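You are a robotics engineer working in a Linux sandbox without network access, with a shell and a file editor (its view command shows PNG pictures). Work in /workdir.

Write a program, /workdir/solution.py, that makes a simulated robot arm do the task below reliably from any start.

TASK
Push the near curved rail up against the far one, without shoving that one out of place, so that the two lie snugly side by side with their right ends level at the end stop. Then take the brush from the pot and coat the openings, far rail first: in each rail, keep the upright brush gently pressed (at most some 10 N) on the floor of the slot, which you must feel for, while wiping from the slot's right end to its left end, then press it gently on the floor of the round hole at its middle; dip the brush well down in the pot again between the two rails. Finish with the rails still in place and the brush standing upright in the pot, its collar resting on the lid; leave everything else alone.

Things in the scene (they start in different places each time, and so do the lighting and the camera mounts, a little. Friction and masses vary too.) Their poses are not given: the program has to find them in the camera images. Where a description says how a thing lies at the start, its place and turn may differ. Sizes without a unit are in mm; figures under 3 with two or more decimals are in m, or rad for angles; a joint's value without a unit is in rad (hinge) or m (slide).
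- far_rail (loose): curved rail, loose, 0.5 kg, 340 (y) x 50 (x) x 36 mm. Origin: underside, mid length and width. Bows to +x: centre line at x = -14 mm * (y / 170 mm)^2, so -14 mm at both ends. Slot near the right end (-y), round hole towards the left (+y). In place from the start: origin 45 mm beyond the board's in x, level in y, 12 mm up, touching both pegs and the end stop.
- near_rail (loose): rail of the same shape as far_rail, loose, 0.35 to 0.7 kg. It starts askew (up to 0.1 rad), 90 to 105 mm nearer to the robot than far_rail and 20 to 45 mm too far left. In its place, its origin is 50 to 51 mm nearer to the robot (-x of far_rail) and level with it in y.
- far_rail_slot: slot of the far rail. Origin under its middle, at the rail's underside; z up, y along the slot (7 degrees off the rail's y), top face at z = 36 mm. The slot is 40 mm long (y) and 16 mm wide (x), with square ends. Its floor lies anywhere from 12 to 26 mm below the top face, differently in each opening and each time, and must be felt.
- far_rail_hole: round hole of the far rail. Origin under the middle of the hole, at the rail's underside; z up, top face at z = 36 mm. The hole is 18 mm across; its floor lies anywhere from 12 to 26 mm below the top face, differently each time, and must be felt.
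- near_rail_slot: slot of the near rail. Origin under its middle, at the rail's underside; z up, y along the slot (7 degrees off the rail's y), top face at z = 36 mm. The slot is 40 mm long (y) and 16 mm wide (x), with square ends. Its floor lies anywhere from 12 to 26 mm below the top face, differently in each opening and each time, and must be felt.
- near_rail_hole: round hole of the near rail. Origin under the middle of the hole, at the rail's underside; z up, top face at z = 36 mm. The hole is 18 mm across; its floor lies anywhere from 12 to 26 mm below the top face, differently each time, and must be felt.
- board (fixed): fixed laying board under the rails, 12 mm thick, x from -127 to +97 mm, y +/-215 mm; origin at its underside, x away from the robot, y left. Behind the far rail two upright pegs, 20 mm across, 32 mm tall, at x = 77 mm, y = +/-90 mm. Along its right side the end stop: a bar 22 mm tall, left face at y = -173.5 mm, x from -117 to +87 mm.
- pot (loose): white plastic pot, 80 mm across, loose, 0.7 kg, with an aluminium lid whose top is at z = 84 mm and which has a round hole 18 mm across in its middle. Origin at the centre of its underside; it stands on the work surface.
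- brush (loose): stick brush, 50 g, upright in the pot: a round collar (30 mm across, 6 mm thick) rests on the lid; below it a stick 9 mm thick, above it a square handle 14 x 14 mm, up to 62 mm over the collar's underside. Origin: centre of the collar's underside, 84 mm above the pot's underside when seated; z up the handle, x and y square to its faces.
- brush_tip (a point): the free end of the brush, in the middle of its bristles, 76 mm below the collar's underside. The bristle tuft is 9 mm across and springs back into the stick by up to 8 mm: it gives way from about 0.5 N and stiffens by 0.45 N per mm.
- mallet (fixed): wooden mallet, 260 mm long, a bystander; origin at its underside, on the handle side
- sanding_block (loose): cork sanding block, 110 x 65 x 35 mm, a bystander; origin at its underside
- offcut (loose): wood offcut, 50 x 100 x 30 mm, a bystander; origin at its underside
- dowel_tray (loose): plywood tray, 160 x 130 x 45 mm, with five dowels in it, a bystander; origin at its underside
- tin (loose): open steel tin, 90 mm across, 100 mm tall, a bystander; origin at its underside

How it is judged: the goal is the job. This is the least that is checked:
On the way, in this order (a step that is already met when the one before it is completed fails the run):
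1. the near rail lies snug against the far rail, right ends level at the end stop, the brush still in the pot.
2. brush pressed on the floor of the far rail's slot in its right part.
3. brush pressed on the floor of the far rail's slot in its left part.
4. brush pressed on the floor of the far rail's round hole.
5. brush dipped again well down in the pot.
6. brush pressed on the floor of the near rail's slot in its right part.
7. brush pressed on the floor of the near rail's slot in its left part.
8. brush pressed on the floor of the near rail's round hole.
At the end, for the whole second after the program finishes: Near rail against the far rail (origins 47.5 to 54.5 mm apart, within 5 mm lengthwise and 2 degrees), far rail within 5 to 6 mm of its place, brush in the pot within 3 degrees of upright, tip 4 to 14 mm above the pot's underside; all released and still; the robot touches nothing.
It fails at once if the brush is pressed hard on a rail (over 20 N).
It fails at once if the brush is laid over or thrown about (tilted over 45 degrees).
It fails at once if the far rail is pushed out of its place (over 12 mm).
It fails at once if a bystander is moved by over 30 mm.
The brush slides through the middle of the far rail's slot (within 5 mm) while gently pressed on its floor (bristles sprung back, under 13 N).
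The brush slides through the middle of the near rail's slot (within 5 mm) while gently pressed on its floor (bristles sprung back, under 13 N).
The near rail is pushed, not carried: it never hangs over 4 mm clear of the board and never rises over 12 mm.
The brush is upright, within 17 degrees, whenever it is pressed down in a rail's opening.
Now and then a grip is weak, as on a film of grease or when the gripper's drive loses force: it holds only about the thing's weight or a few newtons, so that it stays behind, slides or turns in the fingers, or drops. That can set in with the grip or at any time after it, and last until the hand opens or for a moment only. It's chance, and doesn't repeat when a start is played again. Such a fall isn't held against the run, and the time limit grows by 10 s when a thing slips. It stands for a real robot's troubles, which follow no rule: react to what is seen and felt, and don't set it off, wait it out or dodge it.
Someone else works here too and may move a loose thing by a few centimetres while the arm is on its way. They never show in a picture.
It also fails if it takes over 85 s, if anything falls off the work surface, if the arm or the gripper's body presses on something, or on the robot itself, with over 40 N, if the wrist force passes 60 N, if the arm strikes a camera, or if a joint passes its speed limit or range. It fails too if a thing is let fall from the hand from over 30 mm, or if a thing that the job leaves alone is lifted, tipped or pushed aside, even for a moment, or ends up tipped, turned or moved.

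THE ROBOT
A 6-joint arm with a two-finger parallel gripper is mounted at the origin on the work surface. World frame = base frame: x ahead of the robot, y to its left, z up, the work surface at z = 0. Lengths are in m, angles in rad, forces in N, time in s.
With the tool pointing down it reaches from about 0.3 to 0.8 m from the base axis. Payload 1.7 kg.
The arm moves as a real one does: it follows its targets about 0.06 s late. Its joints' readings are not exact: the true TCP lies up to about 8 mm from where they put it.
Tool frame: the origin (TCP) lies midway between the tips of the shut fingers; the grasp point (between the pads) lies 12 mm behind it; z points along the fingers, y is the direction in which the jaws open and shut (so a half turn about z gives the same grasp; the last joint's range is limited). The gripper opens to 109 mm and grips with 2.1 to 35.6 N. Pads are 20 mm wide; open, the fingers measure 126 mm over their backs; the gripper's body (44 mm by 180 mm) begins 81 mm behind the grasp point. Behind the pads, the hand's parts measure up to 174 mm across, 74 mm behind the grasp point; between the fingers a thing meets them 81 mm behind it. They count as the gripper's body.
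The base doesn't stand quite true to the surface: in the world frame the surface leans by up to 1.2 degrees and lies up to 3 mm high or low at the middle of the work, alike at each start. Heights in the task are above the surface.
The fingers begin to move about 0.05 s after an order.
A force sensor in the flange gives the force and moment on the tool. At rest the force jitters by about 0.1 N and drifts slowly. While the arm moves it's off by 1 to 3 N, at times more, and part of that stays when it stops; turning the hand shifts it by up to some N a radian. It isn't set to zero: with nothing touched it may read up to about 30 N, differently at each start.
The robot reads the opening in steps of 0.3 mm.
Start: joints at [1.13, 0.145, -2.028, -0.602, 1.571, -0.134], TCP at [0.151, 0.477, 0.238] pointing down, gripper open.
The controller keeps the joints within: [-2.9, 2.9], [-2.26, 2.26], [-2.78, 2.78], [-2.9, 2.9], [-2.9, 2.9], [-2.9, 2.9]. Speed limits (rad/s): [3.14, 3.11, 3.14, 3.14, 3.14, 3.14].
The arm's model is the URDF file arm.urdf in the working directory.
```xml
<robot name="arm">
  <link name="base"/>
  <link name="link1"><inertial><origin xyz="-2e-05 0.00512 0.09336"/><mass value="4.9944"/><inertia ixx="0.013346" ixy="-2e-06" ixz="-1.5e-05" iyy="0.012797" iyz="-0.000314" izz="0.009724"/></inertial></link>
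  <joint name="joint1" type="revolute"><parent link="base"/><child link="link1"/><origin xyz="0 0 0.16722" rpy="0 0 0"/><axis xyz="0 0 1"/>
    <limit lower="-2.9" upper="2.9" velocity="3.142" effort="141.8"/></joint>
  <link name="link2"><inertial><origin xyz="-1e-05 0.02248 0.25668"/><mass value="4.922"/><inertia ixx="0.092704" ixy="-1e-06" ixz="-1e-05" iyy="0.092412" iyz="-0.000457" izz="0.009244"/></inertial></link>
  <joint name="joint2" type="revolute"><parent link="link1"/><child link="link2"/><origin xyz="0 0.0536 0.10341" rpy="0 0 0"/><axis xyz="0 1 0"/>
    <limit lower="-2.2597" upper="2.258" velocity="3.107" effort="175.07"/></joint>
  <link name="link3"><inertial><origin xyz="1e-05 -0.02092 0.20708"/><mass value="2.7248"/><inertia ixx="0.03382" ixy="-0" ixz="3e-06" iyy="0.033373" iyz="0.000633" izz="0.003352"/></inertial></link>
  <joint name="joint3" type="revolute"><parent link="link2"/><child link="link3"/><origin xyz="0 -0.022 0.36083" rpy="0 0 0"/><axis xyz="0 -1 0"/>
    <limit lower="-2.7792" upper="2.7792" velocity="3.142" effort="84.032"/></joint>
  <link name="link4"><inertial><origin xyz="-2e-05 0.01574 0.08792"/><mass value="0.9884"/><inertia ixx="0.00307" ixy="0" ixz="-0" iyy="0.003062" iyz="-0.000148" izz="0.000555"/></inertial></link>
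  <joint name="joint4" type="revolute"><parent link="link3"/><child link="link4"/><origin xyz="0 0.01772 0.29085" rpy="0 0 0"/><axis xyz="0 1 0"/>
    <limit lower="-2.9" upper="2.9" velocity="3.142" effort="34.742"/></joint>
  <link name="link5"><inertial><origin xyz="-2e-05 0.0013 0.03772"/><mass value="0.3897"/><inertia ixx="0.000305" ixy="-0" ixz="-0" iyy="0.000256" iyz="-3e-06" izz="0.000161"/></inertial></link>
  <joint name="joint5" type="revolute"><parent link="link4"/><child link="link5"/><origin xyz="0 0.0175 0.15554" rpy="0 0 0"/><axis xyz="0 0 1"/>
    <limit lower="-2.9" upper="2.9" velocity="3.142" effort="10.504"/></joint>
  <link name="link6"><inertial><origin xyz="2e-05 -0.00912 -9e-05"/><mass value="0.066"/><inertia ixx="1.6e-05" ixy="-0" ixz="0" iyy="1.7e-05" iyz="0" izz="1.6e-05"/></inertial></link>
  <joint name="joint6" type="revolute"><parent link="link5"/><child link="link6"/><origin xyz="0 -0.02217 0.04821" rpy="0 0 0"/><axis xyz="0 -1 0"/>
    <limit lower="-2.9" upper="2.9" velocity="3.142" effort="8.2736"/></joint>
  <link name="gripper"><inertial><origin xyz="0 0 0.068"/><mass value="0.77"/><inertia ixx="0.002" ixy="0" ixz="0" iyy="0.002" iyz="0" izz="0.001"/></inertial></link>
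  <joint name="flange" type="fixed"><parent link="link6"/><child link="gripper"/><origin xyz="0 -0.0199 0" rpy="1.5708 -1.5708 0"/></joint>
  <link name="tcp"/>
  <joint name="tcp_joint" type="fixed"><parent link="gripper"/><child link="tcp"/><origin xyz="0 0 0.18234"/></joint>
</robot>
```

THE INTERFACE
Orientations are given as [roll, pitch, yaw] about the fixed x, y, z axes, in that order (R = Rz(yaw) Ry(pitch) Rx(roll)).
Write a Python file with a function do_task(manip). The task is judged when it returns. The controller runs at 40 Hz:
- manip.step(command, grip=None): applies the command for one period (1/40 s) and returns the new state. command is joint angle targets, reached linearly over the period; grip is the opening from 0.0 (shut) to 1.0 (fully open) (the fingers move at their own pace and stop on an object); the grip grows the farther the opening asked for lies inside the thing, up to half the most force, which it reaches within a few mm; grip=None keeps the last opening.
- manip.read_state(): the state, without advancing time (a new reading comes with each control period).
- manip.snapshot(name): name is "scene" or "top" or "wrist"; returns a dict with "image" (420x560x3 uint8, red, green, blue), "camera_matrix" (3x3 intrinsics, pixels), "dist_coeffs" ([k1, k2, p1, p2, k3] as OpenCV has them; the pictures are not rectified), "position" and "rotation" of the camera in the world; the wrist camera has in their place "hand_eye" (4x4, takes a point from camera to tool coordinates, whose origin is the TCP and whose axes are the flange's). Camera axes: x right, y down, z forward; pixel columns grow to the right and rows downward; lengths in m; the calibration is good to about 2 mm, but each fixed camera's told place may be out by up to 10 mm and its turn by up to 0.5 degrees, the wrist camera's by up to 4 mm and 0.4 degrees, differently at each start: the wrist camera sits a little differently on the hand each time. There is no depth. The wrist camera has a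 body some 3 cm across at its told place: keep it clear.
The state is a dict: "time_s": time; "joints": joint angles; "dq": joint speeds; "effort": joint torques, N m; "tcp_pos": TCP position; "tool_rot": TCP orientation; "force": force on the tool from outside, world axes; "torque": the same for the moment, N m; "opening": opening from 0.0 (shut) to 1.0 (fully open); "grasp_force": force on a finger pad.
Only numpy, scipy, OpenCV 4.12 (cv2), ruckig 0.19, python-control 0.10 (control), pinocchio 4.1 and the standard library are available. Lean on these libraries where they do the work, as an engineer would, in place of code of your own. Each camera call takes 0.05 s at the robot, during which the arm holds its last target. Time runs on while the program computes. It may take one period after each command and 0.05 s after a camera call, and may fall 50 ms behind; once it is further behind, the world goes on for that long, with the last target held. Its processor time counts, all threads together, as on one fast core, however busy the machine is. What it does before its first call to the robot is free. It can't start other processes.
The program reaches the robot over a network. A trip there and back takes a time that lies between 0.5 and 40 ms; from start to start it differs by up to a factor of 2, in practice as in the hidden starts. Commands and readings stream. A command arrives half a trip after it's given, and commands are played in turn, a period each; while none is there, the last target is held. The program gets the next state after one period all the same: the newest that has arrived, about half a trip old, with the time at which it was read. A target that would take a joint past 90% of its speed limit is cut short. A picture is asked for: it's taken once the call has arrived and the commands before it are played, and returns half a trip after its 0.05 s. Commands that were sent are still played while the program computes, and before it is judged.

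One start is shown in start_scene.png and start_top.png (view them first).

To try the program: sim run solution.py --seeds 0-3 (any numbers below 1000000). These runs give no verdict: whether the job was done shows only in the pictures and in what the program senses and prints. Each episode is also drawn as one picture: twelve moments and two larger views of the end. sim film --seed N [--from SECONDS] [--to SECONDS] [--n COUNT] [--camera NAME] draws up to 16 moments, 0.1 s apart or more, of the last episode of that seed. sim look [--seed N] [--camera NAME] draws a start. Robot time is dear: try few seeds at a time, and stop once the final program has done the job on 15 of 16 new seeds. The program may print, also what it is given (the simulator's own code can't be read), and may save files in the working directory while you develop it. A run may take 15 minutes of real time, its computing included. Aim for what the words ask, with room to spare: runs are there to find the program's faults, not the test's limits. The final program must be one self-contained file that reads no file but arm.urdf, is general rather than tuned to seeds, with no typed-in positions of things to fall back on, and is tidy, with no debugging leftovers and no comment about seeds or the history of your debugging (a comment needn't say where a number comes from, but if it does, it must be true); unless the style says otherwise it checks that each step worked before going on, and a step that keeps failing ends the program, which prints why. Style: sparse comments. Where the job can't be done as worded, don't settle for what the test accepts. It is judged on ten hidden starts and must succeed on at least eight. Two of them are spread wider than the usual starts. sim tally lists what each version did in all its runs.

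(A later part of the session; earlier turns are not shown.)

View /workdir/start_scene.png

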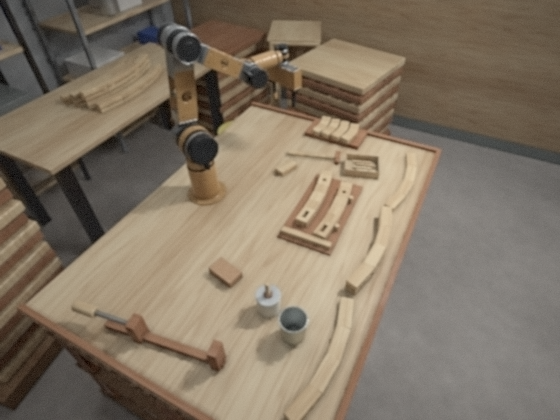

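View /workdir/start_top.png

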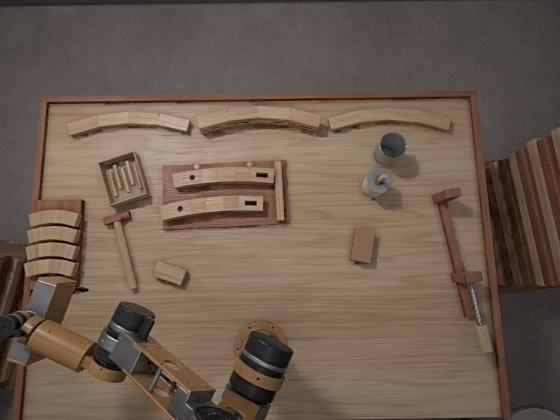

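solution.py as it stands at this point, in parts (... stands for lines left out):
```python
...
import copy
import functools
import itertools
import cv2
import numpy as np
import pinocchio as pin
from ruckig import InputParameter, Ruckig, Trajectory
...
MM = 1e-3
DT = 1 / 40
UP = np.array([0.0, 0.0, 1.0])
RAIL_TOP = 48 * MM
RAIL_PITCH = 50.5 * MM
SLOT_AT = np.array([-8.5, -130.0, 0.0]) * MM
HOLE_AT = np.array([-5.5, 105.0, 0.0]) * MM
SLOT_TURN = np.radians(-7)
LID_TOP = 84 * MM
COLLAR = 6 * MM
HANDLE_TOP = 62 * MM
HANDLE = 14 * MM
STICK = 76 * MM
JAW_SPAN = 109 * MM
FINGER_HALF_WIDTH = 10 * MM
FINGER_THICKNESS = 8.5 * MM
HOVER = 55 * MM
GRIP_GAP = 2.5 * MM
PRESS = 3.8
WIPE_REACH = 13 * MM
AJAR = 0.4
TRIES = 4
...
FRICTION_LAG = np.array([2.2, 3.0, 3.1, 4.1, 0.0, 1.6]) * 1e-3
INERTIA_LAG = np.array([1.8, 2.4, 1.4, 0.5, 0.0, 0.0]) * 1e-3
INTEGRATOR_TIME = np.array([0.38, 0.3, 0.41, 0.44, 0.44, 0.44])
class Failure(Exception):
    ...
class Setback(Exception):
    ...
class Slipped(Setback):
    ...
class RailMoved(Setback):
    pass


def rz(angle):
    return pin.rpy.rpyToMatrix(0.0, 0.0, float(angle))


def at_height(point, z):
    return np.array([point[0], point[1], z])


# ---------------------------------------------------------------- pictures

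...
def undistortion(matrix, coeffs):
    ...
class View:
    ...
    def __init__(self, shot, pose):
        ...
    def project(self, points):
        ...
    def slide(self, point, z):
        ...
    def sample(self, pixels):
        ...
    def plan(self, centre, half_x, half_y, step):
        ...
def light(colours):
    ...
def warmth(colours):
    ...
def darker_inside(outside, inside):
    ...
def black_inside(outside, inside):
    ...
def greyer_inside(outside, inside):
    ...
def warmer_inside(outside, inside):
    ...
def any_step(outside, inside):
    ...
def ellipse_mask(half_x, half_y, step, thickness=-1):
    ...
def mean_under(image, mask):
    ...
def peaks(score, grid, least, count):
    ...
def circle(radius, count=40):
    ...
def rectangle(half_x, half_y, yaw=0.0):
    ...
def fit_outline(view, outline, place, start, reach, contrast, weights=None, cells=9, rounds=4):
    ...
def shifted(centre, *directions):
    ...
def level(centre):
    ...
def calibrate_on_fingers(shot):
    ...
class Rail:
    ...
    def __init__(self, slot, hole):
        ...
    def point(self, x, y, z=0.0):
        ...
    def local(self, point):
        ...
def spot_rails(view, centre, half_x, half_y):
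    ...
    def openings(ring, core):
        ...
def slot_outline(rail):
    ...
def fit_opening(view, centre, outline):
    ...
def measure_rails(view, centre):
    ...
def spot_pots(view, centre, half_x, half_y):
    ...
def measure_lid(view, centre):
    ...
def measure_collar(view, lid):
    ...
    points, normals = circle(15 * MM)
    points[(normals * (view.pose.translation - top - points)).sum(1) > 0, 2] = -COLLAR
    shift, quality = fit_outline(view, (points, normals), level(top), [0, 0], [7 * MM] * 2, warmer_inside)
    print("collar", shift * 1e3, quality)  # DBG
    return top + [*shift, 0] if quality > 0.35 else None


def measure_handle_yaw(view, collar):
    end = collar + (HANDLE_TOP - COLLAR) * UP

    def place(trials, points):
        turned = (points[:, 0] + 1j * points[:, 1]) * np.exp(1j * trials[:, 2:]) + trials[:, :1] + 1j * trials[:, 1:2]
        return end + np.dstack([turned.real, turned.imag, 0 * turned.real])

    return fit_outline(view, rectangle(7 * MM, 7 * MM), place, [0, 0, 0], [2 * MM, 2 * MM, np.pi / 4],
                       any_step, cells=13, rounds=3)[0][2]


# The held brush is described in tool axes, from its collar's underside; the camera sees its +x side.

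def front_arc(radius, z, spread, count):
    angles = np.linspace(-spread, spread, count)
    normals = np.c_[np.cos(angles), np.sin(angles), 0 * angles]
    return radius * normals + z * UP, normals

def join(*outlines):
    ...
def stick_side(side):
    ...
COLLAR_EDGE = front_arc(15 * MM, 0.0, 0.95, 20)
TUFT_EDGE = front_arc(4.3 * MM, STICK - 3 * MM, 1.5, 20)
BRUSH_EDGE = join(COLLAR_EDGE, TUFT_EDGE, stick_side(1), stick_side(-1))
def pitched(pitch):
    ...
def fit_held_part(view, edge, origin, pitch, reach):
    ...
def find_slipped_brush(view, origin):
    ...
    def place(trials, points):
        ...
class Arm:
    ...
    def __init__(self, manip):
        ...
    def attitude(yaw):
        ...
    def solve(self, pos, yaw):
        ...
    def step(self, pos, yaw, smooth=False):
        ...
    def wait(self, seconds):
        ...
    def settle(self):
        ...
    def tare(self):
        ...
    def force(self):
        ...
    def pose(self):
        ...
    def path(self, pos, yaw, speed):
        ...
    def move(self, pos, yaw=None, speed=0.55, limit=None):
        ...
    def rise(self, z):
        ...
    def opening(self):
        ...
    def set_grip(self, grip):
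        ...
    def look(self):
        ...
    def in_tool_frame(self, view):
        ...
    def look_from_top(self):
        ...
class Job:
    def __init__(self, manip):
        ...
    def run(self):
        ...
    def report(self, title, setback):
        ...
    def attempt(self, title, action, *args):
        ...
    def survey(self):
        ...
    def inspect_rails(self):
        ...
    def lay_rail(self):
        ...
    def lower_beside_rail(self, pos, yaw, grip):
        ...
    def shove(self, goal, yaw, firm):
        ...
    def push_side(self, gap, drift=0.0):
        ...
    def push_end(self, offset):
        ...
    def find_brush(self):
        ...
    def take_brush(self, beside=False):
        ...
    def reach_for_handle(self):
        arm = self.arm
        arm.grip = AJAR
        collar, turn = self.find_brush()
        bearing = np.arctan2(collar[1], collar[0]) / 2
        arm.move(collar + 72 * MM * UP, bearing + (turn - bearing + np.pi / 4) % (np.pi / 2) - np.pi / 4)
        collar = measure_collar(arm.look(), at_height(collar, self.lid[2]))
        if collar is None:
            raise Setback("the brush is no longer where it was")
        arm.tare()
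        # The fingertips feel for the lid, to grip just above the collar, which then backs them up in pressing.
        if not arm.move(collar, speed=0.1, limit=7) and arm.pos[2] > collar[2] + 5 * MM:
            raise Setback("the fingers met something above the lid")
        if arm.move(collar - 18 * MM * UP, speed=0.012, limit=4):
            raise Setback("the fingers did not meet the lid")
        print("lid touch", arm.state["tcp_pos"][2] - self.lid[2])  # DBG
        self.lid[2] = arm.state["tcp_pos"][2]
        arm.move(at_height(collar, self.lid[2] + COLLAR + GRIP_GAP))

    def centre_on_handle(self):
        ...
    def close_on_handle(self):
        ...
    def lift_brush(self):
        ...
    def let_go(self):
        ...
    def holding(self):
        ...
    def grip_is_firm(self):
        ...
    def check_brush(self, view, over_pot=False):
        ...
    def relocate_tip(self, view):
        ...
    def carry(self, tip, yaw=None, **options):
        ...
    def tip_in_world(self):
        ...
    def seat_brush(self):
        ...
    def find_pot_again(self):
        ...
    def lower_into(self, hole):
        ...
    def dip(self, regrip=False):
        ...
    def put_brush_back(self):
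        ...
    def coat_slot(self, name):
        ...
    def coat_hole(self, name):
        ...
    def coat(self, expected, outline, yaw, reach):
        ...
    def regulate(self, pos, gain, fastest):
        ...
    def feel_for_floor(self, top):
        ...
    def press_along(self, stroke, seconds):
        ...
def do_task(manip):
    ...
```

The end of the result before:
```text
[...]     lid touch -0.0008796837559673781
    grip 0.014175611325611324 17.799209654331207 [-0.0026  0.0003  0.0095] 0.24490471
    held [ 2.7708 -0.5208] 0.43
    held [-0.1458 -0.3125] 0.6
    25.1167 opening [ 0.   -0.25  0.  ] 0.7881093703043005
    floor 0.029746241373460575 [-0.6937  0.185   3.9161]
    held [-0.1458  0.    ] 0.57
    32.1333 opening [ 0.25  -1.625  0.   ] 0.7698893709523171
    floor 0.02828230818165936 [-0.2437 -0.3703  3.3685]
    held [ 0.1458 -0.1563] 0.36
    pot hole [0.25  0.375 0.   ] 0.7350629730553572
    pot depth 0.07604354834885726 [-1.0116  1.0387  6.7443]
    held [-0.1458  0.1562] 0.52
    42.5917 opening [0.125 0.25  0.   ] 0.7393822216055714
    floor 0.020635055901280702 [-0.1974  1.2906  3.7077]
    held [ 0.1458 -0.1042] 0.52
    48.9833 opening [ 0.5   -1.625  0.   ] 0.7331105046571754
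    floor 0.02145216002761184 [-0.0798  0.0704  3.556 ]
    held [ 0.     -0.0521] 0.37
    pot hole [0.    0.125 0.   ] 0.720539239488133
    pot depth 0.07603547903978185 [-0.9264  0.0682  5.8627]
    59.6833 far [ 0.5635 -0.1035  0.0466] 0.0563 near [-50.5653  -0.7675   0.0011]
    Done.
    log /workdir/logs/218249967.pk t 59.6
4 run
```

```bash
cd /workdir; cat > t8.py <<'E'
import pickle,sys,cv2,numpy as np
def L(f): return pickle.load(open(f'logs/{f}.pk','rb'))[1]
def c(s,u,v,r=50): return cv2.convertScaleAbs(cv2.resize(s['image'][v-r:v+r,u-r:u+r,::-1],(400,400),interpolation=cv2.INTER_CUBIC),alpha=1.2)
a=L(218269564);b=L(218277540);d=L(218249967)
rows=[[c(a[5],292,150),c(a[6],298,240),c(a[7],305,330,80),c(a[8],292,150)],[c(a[9],298,240),c(a[10],305,330,80),c(a[11],292,150),c(a[12],298,240)],[c(b[7],305,270),c(b[8],305,270),c(d[7],305,270),c(d[8],305,270)],[c(d[5],292,150),c(d[6],298,240),c(b[5],292,150),c(d[11],305,250)]]
cv2.imwrite('z.png',np.vstack([np.hstack(r) for r in rows]))
E
python t8.py; python - <<'E'
import pickle,numpy as np
import matplotlib; matplotlib.use('Agg'); import matplotlib.pyplot as plt
st,sn=pickle.load(open('/workdir/logs/218249967.pk','rb'));g=lambda k:np.array([s[k] for s in st])
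t=g('time_s');k=np.arange(len(t));from scipy.signal import lfilter
QD=g('qd');Q=g('joints');C=g('cmd');m=(t>25)&(t<39)
fig,a=plt.subplots(4,1,figsize=(18,13))
for j in range(4):
    c=np.interp(k-1.45,k,QD[:,j]);c=lfilter([.45],[1,-.55],c-c[0])+c[0]
    a[j].plot(t[m],(c-Q[:,j])[m]*1e3,label='err');a[j].plot(t[m],(C-QD)[m,j]*1e3,label='lead');a[j].plot(t[m],np.tanh(np.gradient(QD[:,j])*2000)[m]*3,label='dir');a[j].grid();a[j].legend()
plt.tight_layout();plt.savefig('/workdir/pl.png',dpi=85)
E
```

View /workdir/z.png

View /workdir/pl.png

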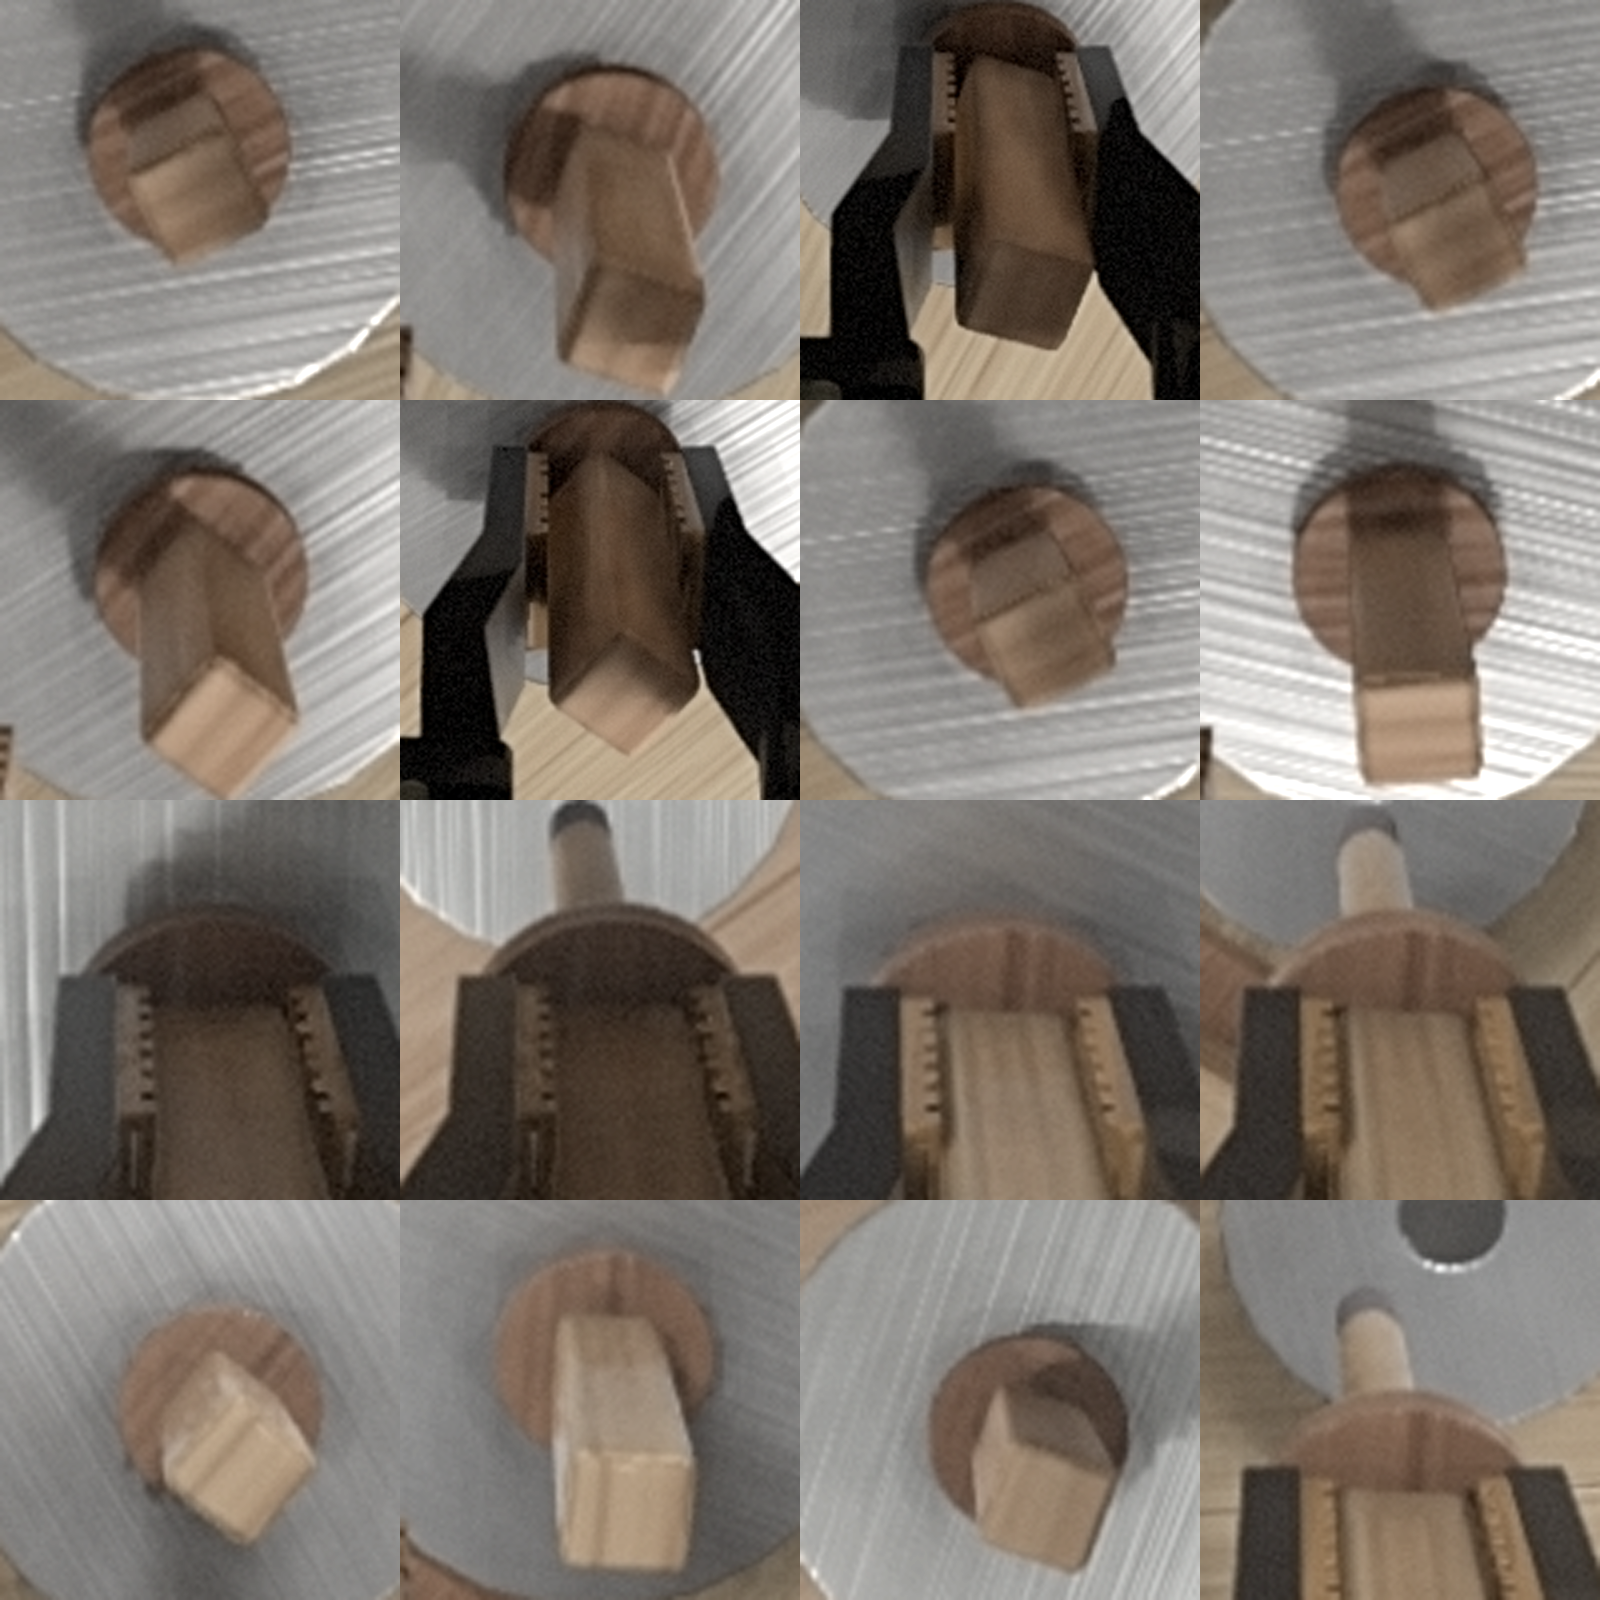

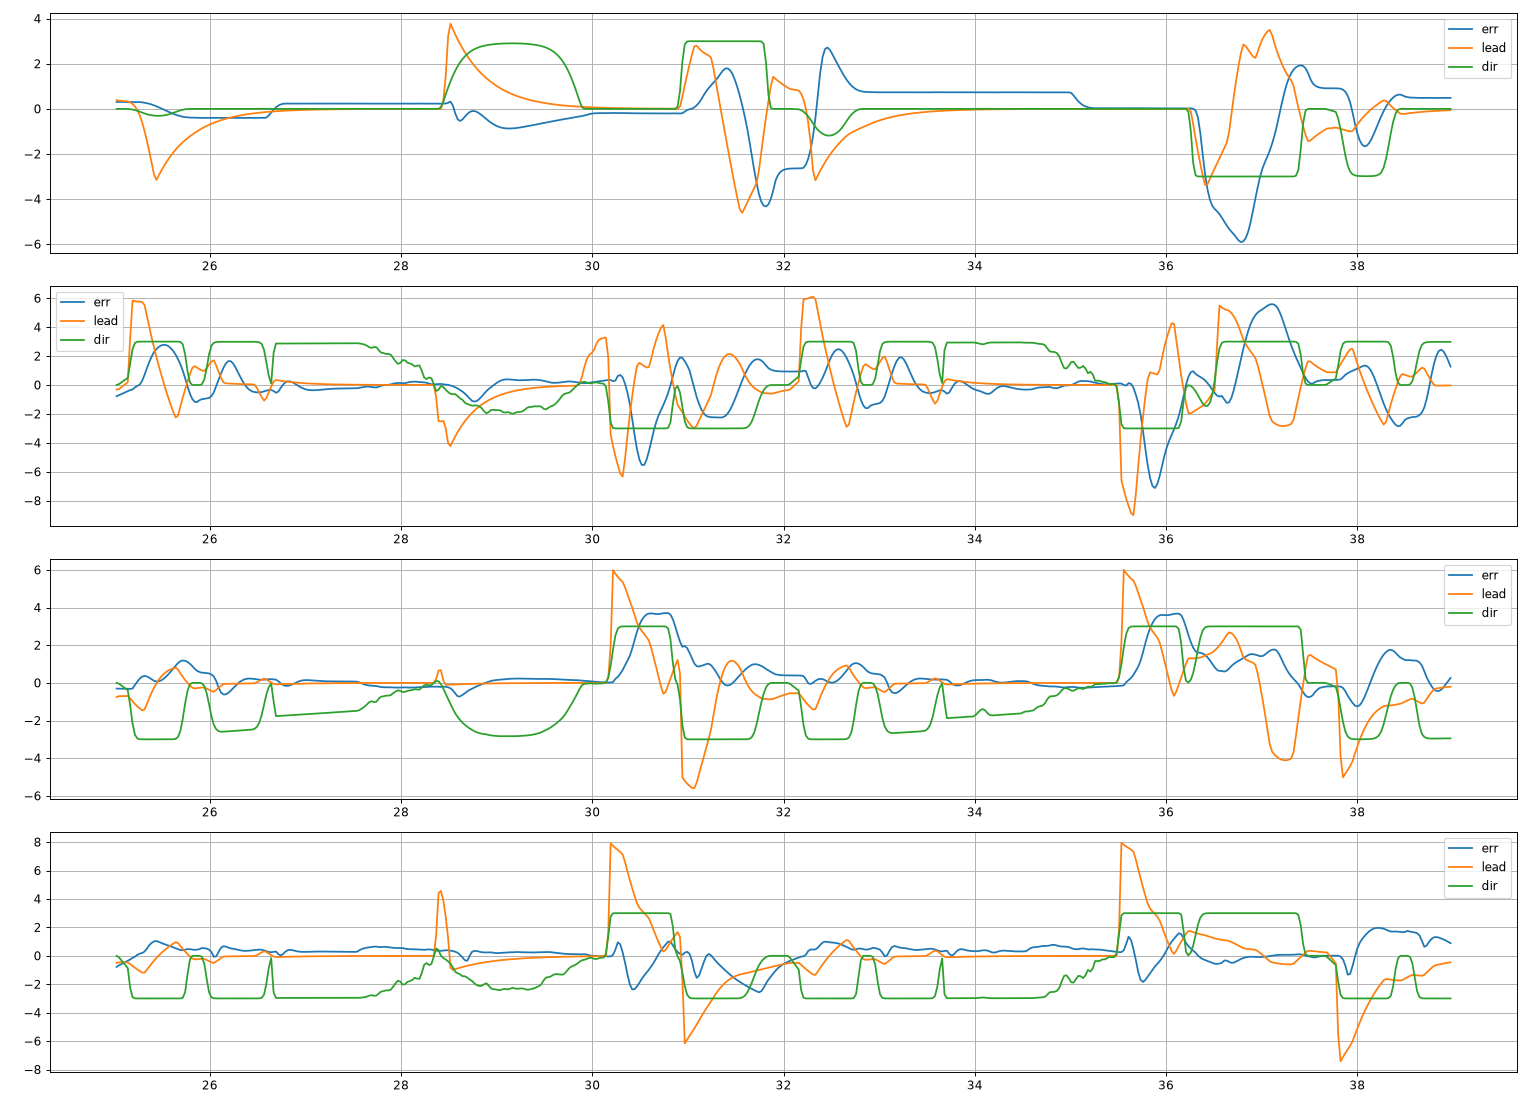

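```bash
cd /workdir; cat > t9.py <<'E'
import solution,builtins
from solution import *
import pickle,glob
solution.print=lambda *a:None
np.set_printoptions(precision=1,suppress=True)
def yaw2(view,collar,rad=11):
    step=.3*MM
    grid,col=view.plan(collar+(HANDLE_TOP-COLLAR)*UP,13*MM,13*MM,step)
    im=cv2.GaussianBlur(light(col),(0,0),1.0)
    g=cv2.Scharr(im,-1,0,1)+1j*cv2.Scharr(im,-1,1,0)
    r=np.linalg.norm(grid-grid.mean((0,1)),axis=2)
    w=np.minimum(abs(g),np.percentile(abs(g),85))*(r<rad*MM)*np.clip(warmth(col)/.2,0,1)
    z=(w*np.exp(4j*np.angle(g))).sum()/w.sum()
    return np.angle(z)/4,abs(z)
def warm(o,i): return np.tanh(6*(warmth(i)-warmth(o)))
def part(v,edge,o,c,reach=.006):
    s,q=fit_outline(v,edge,level(o),[0,0],[reach,2.5*MM],c,cells=13);return s*1e3,round(float(q),2)
for f in sorted(glob.glob('logs/*.pk'))[1:]:
  st,sn=pickle.load(open(f,'rb'));he,_=calibrate_on_fingers(sn[1]);print(f)
  wv=lambda s:View(s,pin.SE3(pin.rpy.rpyToMatrix(s['state']['tool_rot']),s['state']['tcp_pos'])*he)
  good=[s for s in sn if abs(s['state']['opening']*109-14)<.6 and s['state']['tcp_pos'][2]<.1]
  truth=good[0]['state']['tool_rot'][2];P=good[0]['state']['tcp_pos'].copy();P[2]=.085
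  wrap=lambda a:round(np.degrees((a-truth+np.pi/4)%(np.pi/2)-np.pi/4))
  out=[]
  for i,s in enumerate(sn):
    S=s['state']
    if S['time_s']>=good[0]['state']['time_s']:break
    if s['name']=='wrist' and np.linalg.norm((S['tcp_pos']-P)[:2])<.07 and S['tcp_pos'][2]>.15:
        v=wv(s);l=measure_lid(v,P);c=measure_collar(v,l);y,q=yaw2(v,c);out.append(f"{i}: old {wrap(measure_handle_yaw(v,c))} new {wrap(y)} ({q:.2f})")
  print('  ',out)
  for i,s in list(enumerate(sn))[:16]:
    S=s['state']
    if s['name']=='wrist' and abs(S['opening']*109-14)<.6:
        v=View(s,he);o=np.array([0,0,.009]);pot=np.linalg.norm((S['tcp_pos']-P)[:2])<.03
        if pot and S['tcp_pos'][2]<.1: print('   seated',i,part(v,COLLAR_EDGE,o,warm),part(v,COLLAR_EDGE,o,darker_inside))
        elif pot: print('   pot',i,part(v,front_arc(4.5*MM,STICK-12*MM,1.5,20),o,warm),part(v,TUFT_EDGE,o,darker_inside))
E
python t9.py
```

```text
logs/217311370.pk
   ['5: old -4 new 0 (0.33)', '6: old -2 new -2 (0.34)', '7: old 0 new -1 (0.55)']
   seated 9 (array([-0.4, -0.4]), 0.93) (array([-0.1, -0.5]), 0.82)
   pot 10 (array([-0.5, -1.2]), 0.69) (array([-0.9, -0.9]), 0.58)
logs/217693985.pk
   ['5: old 0 new 0 (0.40)', '6: old 2 new 0 (0.54)']
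   seated 7 (array([-2.3, -0.3]), 0.86) (array([-1.9, -0.3]), 0.76)
   pot 8 (array([-1.5, -0.1]), 0.63) (array([-1.4, -0.2]), 0.78)
   pot 13 (array([-1.2, -0.3]), 0.63) (array([-1.5, -0.2]), 0.8)
logs/217743287.pk
   ['5: old 0 new -1 (0.40)', '6: old 2 new -2 (0.37)']
   seated 7 (array([-1.5, -0.3]), 0.68) (array([-1.1, -0.3]), 0.54)
   pot 8 (array([-1.2, -0.7]), 0.62) (array([-1.1, -0.8]), 0.71)
   pot 13 (array([-1.2, -0.6]), 0.62) (array([-1.2, -0.8]), 0.68)
logs/217761690.pk
   ['5: old 0 new -6 (0.28)', '6: old -4 new -4 (0.42)']
   seated 7 (array([-0.9, -0.2]), 0.61) (array([-0.8, -0.1]), 0.47)
   seated 10 (array([-1.8, -0.6]), 0.6) (array([-1.4, -0.5]), 0.46)
   pot 11 (array([-1.2, -0.7]), 0.47) (array([-1.6, -0.7]), 0.86)
logs/218077797.pk
   ['5: old 0 new 4 (0.41)', '6: old 2 new 2 (0.64)']
   seated 7 (array([-1. , -0.4]), 0.54) (array([-0.6, -0.3]), 0.54)
   pot 8 (array([-1. , -0.6]), 0.57) (array([-0.6, -0.6]), 0.91)
   pot 11 (array([-1.1, -0.5]), 0.6) (array([-0.8, -0.6]), 0.91)
   pot 14 (array([-1. , -0.4]), 0.6) (array([-0.8, -0.6]), 0.91)
logs/218087908.pk
   ['5: old 0 new 0 (0.42)', '6: old 2 new -5 (0.37)']
   seated 7 (array([-0.6, -0.2]), 0.69) (array([-0.2,  0.4]), 0.54)
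   seated 9 (array([-1.,  0.]), 0.69) (array([-0.8,  0.2]), 0.57)
   pot 10 (array([-0.4, -0.3]), 0.64) (array([-0.1, -0.3]), 0.7)
   pot 13 (array([-0.4, -0.3]), 0.64) (array([-0.1, -0.3]), 0.72)
logs/218101086.pk
   ['5: old 0 new 0 (0.40)', '6: old 2 new 2 (0.46)']
   seated 7 (array([-2.3,  0.4]), 0.77) (array([-2.5,  0.8]), 0.53)
   seated 9 (array([-1.4,  0.6]), 0.73) (array([-1.8,  0.9]), 0.5)
   pot 10 (array([-1.1, -0.4]), 0.36) (array([0.4, 0.1]), 0.84)
   pot 13 (array([1.9, 0.1]), 0.45) (array([3.6, 0.3]), 0.89)
   seated 15 (array([-1.9,  0.5]), 0.75) (array([-1.9,  0.5]), 0.51)
logs/218249967.pk
   ['5: old 0 new -6 (0.39)', '6: old 2 new -1 (0.53)']
   seated 7 (array([-0.2, -0.4]), 0.47) (array([-2.4,  0.4]), 0.25)
   pot 8 (array([ 0.2, -0.6]), 0.32) (array([ 0.2, -0.2]), 0.43)
   pot 11 (array([ 0.2, -0.4]), 0.4) (array([ 0.1, -0.7]), 0.36)
   pot 14 (array([ 0. , -0.6]), 0.4) (array([ 0.1, -0.7]), 0.37)
logs/218265156.pk
   ['5: old 2 new 7 (0.36)', '6: old 6 new 6 (0.39)']
   seated 7 (array([-0.4,  0.4]), 0.72) (array([0.1, 0.6]), 0.41)
   pot 8 (array([-0.8, -1.1]), 0.47) (array([-0.5, -0.7]), 0.51)
   pot 10 (array([-0.5, -0.8]), 0.5) (array([-0.5, -0.5]), 0.66)
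   seated 12 (array([ 0. , -0.1]), 0.78) (array([0.2, 0.1]), 0.45)
   pot 13 (array([ 0.5, -1. ]), 0.43) (array([ 0.2, -0.6]), 0.69)
logs/218269564.pk
   ['5: old 23 new 7 (0.17)', '6: old 6 new 4 (0.13)', '8: old 43 new 0 (0.06)', '9: old 6 new 4 (0.23)', '11: old 0 new 1 (0.18)', '12: old 2 new 4 (0.60)']
   seated 13 (array([-0.9, -0.2]), 0.83) (array([-0.5, -0.1]), 0.78)
   pot 14 (array([-0.4,  0.1]), 0.76) (array([-0.6,  0.2]), 0.94)
logs/218277540.pk
   ['5: old 0 new 1 (0.33)', '6: old -4 new 2 (0.45)']
   seated 7 (array([-0.8,  0.1]), 0.44) (array([-0.5, -0.2]), 0.35)
   pot 8 (array([-2.1,  0. ]), 0.39) (array([-0.5,  0.1]), 0.87)
   pot 9 (array([-0.2,  0. ]), 0.47) (array([-0.5,  0. ]), 0.88)
   seated 11 (array([-2.3,  0.6]), 0.49) (array([-2.1,  0.5]), 0.46)
   pot 12 (array([-1.8,  0.4]), 0.38) (array([0. , 0.2]), 0.88)
   pot 13 (array([0.4, 0.1]), 0.48) (array([0. , 0.2]), 0.88)
   seated 15 (array([-2. ,  0.6]), 0.47) (array([-2.1,  0.6]), 0.45)
```

```bash
cd /workdir; python - <<'E'
s=open('solution.py').read()
i=s.index("def measure_handle_yaw");j=s.index("# The held brush is described")
s=s[:i]+'''def measure_handle_yaw(view, collar):
    """The handle's yaw, up to quarter turns, from the edges and the grain at its top."""
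    grid, colours = view.plan(collar + (HANDLE_TOP - COLLAR) * UP, 12 * MM, 12 * MM, 0.3 * MM)
    image = cv2.GaussianBlur(light(colours), (0, 0), 1.0)
    slope = cv2.Scharr(image, -1, 0, 1) + 1j * cv2.Scharr(image, -1, 1, 0)
    wood = (np.linalg.norm(grid - grid.mean((0, 1)), axis=2) < 11 * MM) * np.clip(5 * warmth(colours), 0, 1)
    weights = wood * np.minimum(np.abs(slope), np.percentile(np.abs(slope), 85))
    return np.angle((weights * np.exp(4j * np.angle(slope))).sum()) / 4


'''+s[j:]
a='''        bearing = np.arctan2(collar[1], collar[0]) / 2
        arm.move(collar + 72 * MM * UP, bearing + (turn - bearing + np.pi / 4) % (np.pi / 2) - np.pi / 4)
        collar = measure_collar(arm.look(), at_height(collar, self.lid[2]))
        if collar is None:
            raise Setback("the brush is no longer where it was")
        arm.tare()
'''
assert a in s
s=s.replace(a,'''        arm.move(collar + 72 * MM * UP, square_to(turn, arm.yaw))
        view = arm.look()
        collar = measure_collar(view, at_height(collar, self.lid[2]))
        if collar is None:
            raise Setback("the brush is no longer where it was")
        yaw = square_to(measure_handle_yaw(view, collar), arm.yaw)
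        if abs(yaw - arm.yaw) > 0.12:
            arm.move(arm.pos, yaw)
        arm.tare()
''')
s=s.replace('''def at_height(''','''def square_to(faces, yaw):
    """The yaw nearest the given one that is square to the faces."""
    return yaw + (faces - yaw + np.pi / 4) % (np.pi / 2) - np.pi / 4


def at_height(''')
open('solution.py','w').write(s)
E
cat > ex2.py <<'E'

def do_task(manip):
    j=Job(manip);arm=j.arm;j.survey();j.reach_for_handle()
    base=arm.pos.copy();yaw=arm.yaw;PT=[0.0]
    Arm.attitude=staticmethod(lambda y: pin.rpy.rpyToMatrix(np.pi,0.0,float(y))@pitched(PT[0]))
    def goto(pos,pt,y=None,T=.9):
        p0,a0,y0=arm.pos.copy(),PT[0],arm.yaw;y=y0 if y is None else y
        for u in np.linspace(0,1,int(T*40)):
            u=u**3*(10-15*u+6*u*u);PT[0]=a0+(pt-a0)*u;arm.step(p0+(pos-p0)*u,y0+(y-y0)*u,True)
    for drop,pitch in [(0,0),(5,0),(12,0),(25,0),(38,0),(2,.08),(2,-.08),(6,.2),(6,-.2),(22,.15),(22,-.15)]:
        piv=base+(drop+12)*MM*UP
        g=piv+12*MM*(pin.rpy.rpyToMatrix(np.pi,0.0,float(yaw))@pitched(-pitch)@UP)
        goto(g,-pitch,T=.6);arm.wait(.1);arm.set_grip(0.0);arm.look()
        goto(g+.131*UP,-pitch,T=1.1);arm.look()
        j.tip=np.array([0,0,.0845])
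        goto(j.lid+rz(yaw)@[0,.018,HOVER+.0845+max(0,drop-20)*MM],0.0,T=.6);arm.look()
        goto(g+.131*UP,-pitch,T=.6);arm.wait(.2);goto(g,-pitch,T=1.3);arm.set_grip(AJAR)
        print(drop,pitch,arm.state['time_s'])
E
(cat solution.py ex2.py harness.py) > dev.py; sim run dev.py --seeds 13-14 | grep -v "^    [0-9]"
```

```text
seed 13: stopped at 64.89 s: the force at the wrist passed 60 N (64.89 s, 0.11 s of it while the program computed)
  peaks (forces smoothed over 0.04 s; joint_speed as a share of its limit): {'wrist_N': 60.89, 'joint_speed': 0.81}
  printed:
    he [-0.4924808  -2.50003736  1.09662591] 0.7987391
    lid [ 0.514 -0.37   0.084] [ 0.51587534 -0.36843383  0.085     ] 0.5582773
    collar [-0.65625  0.     ] 0.55900645
    collar [-0.21875 -0.4375 ] 0.6028392
    lid touch -0.0016402795707914086
    log /workdir/logs/218538337.pk t 64.9
seed 14: ran (73.1 s, 0.21 s of it while the program computed)
  peaks (forces smoothed over 0.04 s; joint_speed as a share of its limit): {'wrist_N': 6.33, 'joint_speed': 0.77}
  printed:
    he [ 1.17338256 -1.37515741  0.44818017] 0.8924817
    lid [ 0.57  -0.384  0.084] [ 0.565      -0.38884375  0.084     ] 0.48299265
    collar [-0.65625  0.21875] 0.4403625
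    collar [ 0.21875 -1.09375] 0.38488275
    lid touch -0.0006337699822610843
    log /workdir/logs/218542464.pk t 71.7
seed 13 drawn, picture: /workdir/pics/film_15_13.png
seed 14 drawn, picture: /workdir/pics/film_15_14.png
2 run
```

```bash
cd /workdir; cat > t10.py <<'E'
import pickle,cv2,numpy as np
rows=[]
for f in (218538337,218542464):
    sn=pickle.load(open(f'logs/{f}.pk','rb'))[1];print(len(sn))
    ims=[cv2.convertScaleAbs(cv2.resize(s['image'][150:420,255:355,::-1],None,fx=1.7,fy=1.7,interpolation=cv2.INTER_CUBIC),alpha=1.3) for s in sn[6::3]]
    while len(ims)<11: ims.append(0*ims[0])
    rows.append(np.hstack(ims))
cv2.imwrite('z.png',np.vstack(rows))
E
python t10.py
```

View /workdir/z.png

```text
34
37
```

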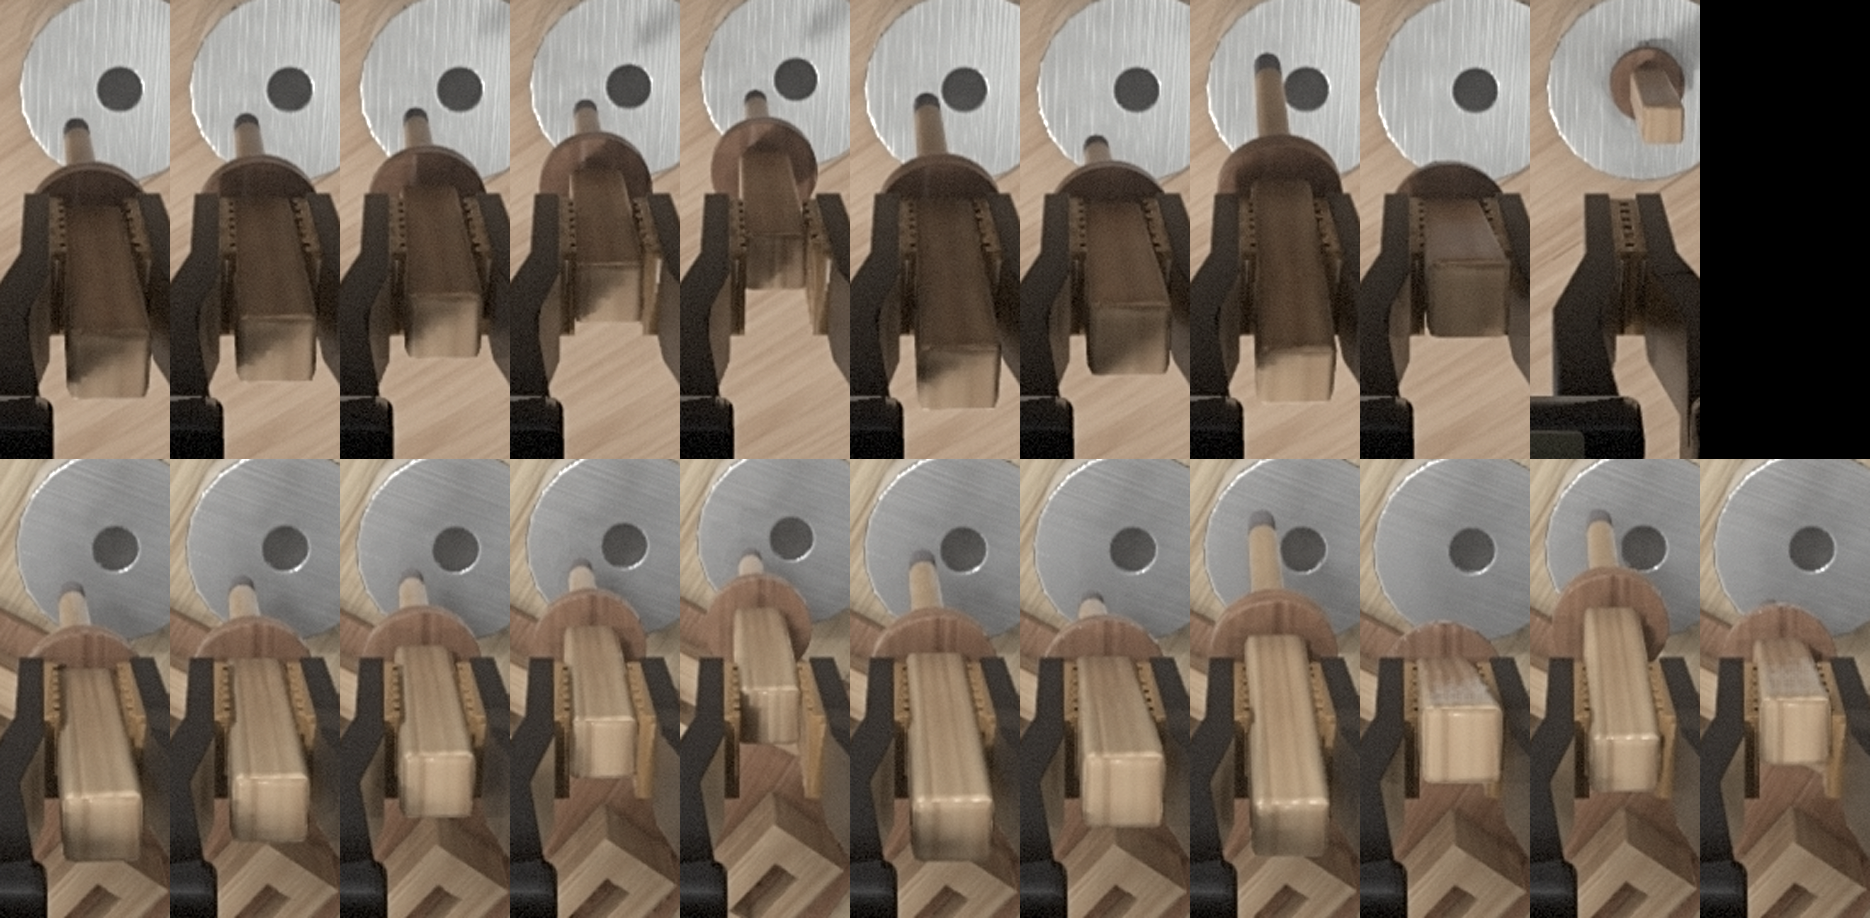

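```bash
cd /workdir; cat > t11.py <<'E'
import solution,time,pickle,glob
from solution import *
solution.print=lambda *a:None
np.set_printoptions(precision=1,suppress=True)
def cross_edge(x,z,n=10):
    return np.c_[np.full(n,x),np.linspace(-5,5,n)*MM,np.full(n,z)],np.tile([1.,0,0],(n,1))
EDGE=join(front_arc(4.3*MM,STICK-3*MM,1.3,10),front_arc(4.5*MM,STICK-12*MM,1.3,6),front_arc(15*MM,0,.9,14),front_arc(15*MM,-COLLAR,.8,8),cross_edge(7*MM,-COLLAR,6),cross_edge(7*MM,-HANDLE_TOP,6),cross_edge(-7*MM,-HANDLE_TOP,10))
def place(trials,points):
    aside,drop,pitch=trials.T[...,None]
    x,z=points[:,0]+aside,points[:,2]+drop+.012
    return np.dstack([x*np.cos(pitch)+z*np.sin(pitch),points[:,1]+0*x,z*np.cos(pitch)-x*np.sin(pitch)-.012])
def step2(o,i): return np.tanh(5*np.abs(o-i).sum(-1)/(o+i+40).sum(-1))
def brute(v,c):
    T=np.stack(np.meshgrid(np.arange(-3,3.1,1)*MM,np.arange(5,54,1.)*MM,np.arange(-.32,.32,.0125)),-1).reshape(-1,3)
    im=v.image[120:,230:440].astype(np.float32);E=cv2.GaussianBlur(c(np.roll(im,1,0),np.roll(im,-1,0)),(5,3),0)
    px=(v.project(place(T,EDGE[0]))-[230,120]).astype(np.float32)
    sc=cv2.remap(E,px,None,cv2.INTER_LINEAR).mean(1);b=T[sc.argmax()];return b,sc.max()
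if __name__=="__main__":
 for f in (218538337,218542464):
    sn=pickle.load(open(f'logs/{f}.pk','rb'))[1];he,_=calibrate_on_fingers(sn[1])
    for s,(d,p) in zip(sn[6::3],[(0,0),(5,0),(12,0),(25,0),(38,0),(2,.08),(2,-.08),(6,.2),(6,-.2),(22,.15),(22,-.15)]):
        v=View(s,he);tr=place(np.array([[0,.0088+d*MM,p]]),STICK*UP[None])[0,0]
        t=time.time();b,q=brute(v,step2);t=time.time()-t;o,pp,q0=find_slipped_brush(v,np.array([0,0,.0088]))
        print(d,p,'brute',b*[1e3,1e3,100],round(float(q),2),(place(b[None],STICK*UP[None])[0,0]-tr)*1e3,'old',(o+STICK*pitched(pp)@UP-tr)*1e3,round(t,2))
 for f in sorted(glob.glob('logs/*.pk'))[1:-2]:
    sn=pickle.load(open(f,'rb'))[1];he,_=calibrate_on_fingers(sn[1])
    print(f,[str(brute(View(s,he),step2)[0]*[1e3,1e3,100]) for s in sn[:19] if abs(s['state']['opening']*109-14)<.7 and s['state']['tcp_pos'][2]>.17][:7])
E
python t11.py
```

```text
0 0 brute [-2.  13.   0.5] 0.39 [-1.5  0.   4.2] old [-0.8  0.   2.1] 0.73
5 0 brute [-2.  18.   0.5] 0.37 [-1.5  0.   4.2] old [ 1.2  0.  -3.3] 0.5
12 0 brute [-2.  26.   0.5] 0.38 [-1.4  0.   5.2] old [ 1.2  0.  -3.1] 0.13
25 0 brute [-2.  38.   0.5] 0.34 [-1.4  0.   4.2] old [ 1.8  0.  -7.9] 0.12
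38 0 brute [-2.  52.   0.5] 0.37 [-1.3  0.   5.2] old [ 2.6  0.  -9.3] 0.12
2 0.08 brute [-2.  14.   9.3] 0.37 [-0.5  0.   3.3] old [ 0.6  0.  -0.3] 0.13
2 -0.08 brute [-1. 16. -7.] 0.43 [-0.4  0.   5.2] old [1.1 0.  0.2] 0.13
6 0.2 brute [ 0.  16.  20.5] 0.35 [0.7 0.  1.1] old [1.3 0.  1.9] 0.12
6 -0.2 brute [  2.   16.  -19.5] 0.52 [2.2 0.  1.7] old [1.3 0.  4.7] 0.38
22 0.15 brute [ -2.  23. -27.] 0.3 [-49.3   0.  -11. ] old [-60.8   0.   17.9] 0.14
0 0 brute [-3. 14. -2.] 0.25 [-5.   0.   5.1] old [-13.1   0.   -7.4] 0.18
5 0 brute [ 0.  16.  -0.7] 0.23 [-0.8  0.   2.2] old [ 1.7  0.  -3.3] 0.09
12 0 brute [ 0.  24.  -0.7] 0.24 [-0.8  0.   3.2] old [ 2.   0.  -3.1] 0.08
25 0 brute [ 0.  39.  -0.7] 0.23 [-1.   0.   5.2] old [ 2.2  0.  -1.9] 0.08
38 0 brute [ 1.  51.  -0.7] 0.22 [-0.   0.   4.2] old [-51.6   0.  -28.6] 0.09
2 0.08 brute [-2.  17.  10.5] 0.23 [1.1 0.  6.1] old [3.1 0.  0.2] 0.12
2 -0.08 brute [ 2.  14.  -9.5] 0.25 [0.2 0.  3.2] old [3.4 0.  1.5] 0.12
6 0.2 brute [-2. 21. 23.] 0.2 [2.5 0.  5.8] old [2.6 0.  6.6] 0.08
6 -0.2 brute [  2.   26.  -20.7] 0.21 [-1.1  0.  11.2] old [ 8.9  0.  -1.7] 0.08
22 0.15 brute [ 3.  32.  14.3] 0.22 [2.3 0.  0.9] old [2.  0.  7.3] 0.09
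22 -0.15 brute [  2.   39.  -14.5] 0.22 [1.4 0.  8.5] old [4.1 0.  2.5] 0.36
logs/217311370.pk ['[  3.   15.  -20.7]', '[-2.  15.  -0.7]', '[  3.   16.  -20.7]']
logs/217693985.pk ['[-3.  12.   0.5]', '[-3.  12.   0.5]', '[-3.  12.   0.5]', '[-3.  12.   0.5]', '[-3.  12.   0.5]', '[-3.  12.   0.5]', '[-3.  12.   0.5]']
logs/217743287.pk ['[-3.   7.  21.8]', '[-3.   7.  21.8]', '[-3.   7.  21.8]', '[-3.   7.  21.8]', '[-3.   7.  21.8]', '[-3.  14.   0.5]', '[-2.   6.  20.5]']
logs/217761690.pk ['[-3.  13.   0.5]', '[-3.  13.   0.5]', '[-3.  13.   0.5]', '[-3.  13.   0.5]', '[ 0.   5.  -0.7]', '[-3.  13.   0.5]', '[-3.  13.   0.5]']
logs/218077797.pk ['[-2.  13.   0.5]', '[-2.  13.   0.5]', '[-2.  13.   0.5]', '[-2.  13.   0.5]', '[-2.  13.   0.5]', '[-2.  13.   0.5]', '[-2.  13.   0.5]']
logs/218087908.pk ['[-3.  13.   4.3]', '[-1.   9.   0.5]', '[-3.   7.  24.3]', '[-1.   9.   0.5]', '[-2. 16. 18.]', '[-3.  17.  19.3]', '[-1.   9.   0.5]']
logs/218101086.pk ['[-1.  12.   0.5]', '[-3.   8.  10.5]', '[ 0.   5.  10.5]', '[-1.  11.   4.3]', '[-1.  11.   0.5]', '[-3.   8.  10.5]', '[-3.  11.  21.8]']
logs/218249967.pk ['[-3. 17.  3.]', '[-2.  14.   0.5]', '[-2.  14.   0.5]', '[ 0.   9.  -3.2]', '[ 3.  13.  14.3]', '[-1. 18. 18.]', '[ 0.   9.  -3.2]']
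logs/218265156.pk ['[-2.  13.   0.5]', '[-1.   5.  20.5]', '[-1.  12.  -0.7]', '[-1.  12.   0.5]', '[-3.  16.   4.3]', '[-3.  6. 18.]', '[-1.  12.   0.5]']
logs/218269564.pk ['[-3.  15.   0.5]', '[-2.  13.   0.5]', '[-2.  13.   0.5]', '[-1.  11.   0.5]', '[-3.  15.   0.5]']
logs/218277540.pk ['[-2.  13.   0.5]', '[-2.  13.   0.5]', '[-1.  12.   0.5]', '[-1.  12.   0.5]', '[-1.  12.   0.5]', '[-1.  12.   0.5]']
```

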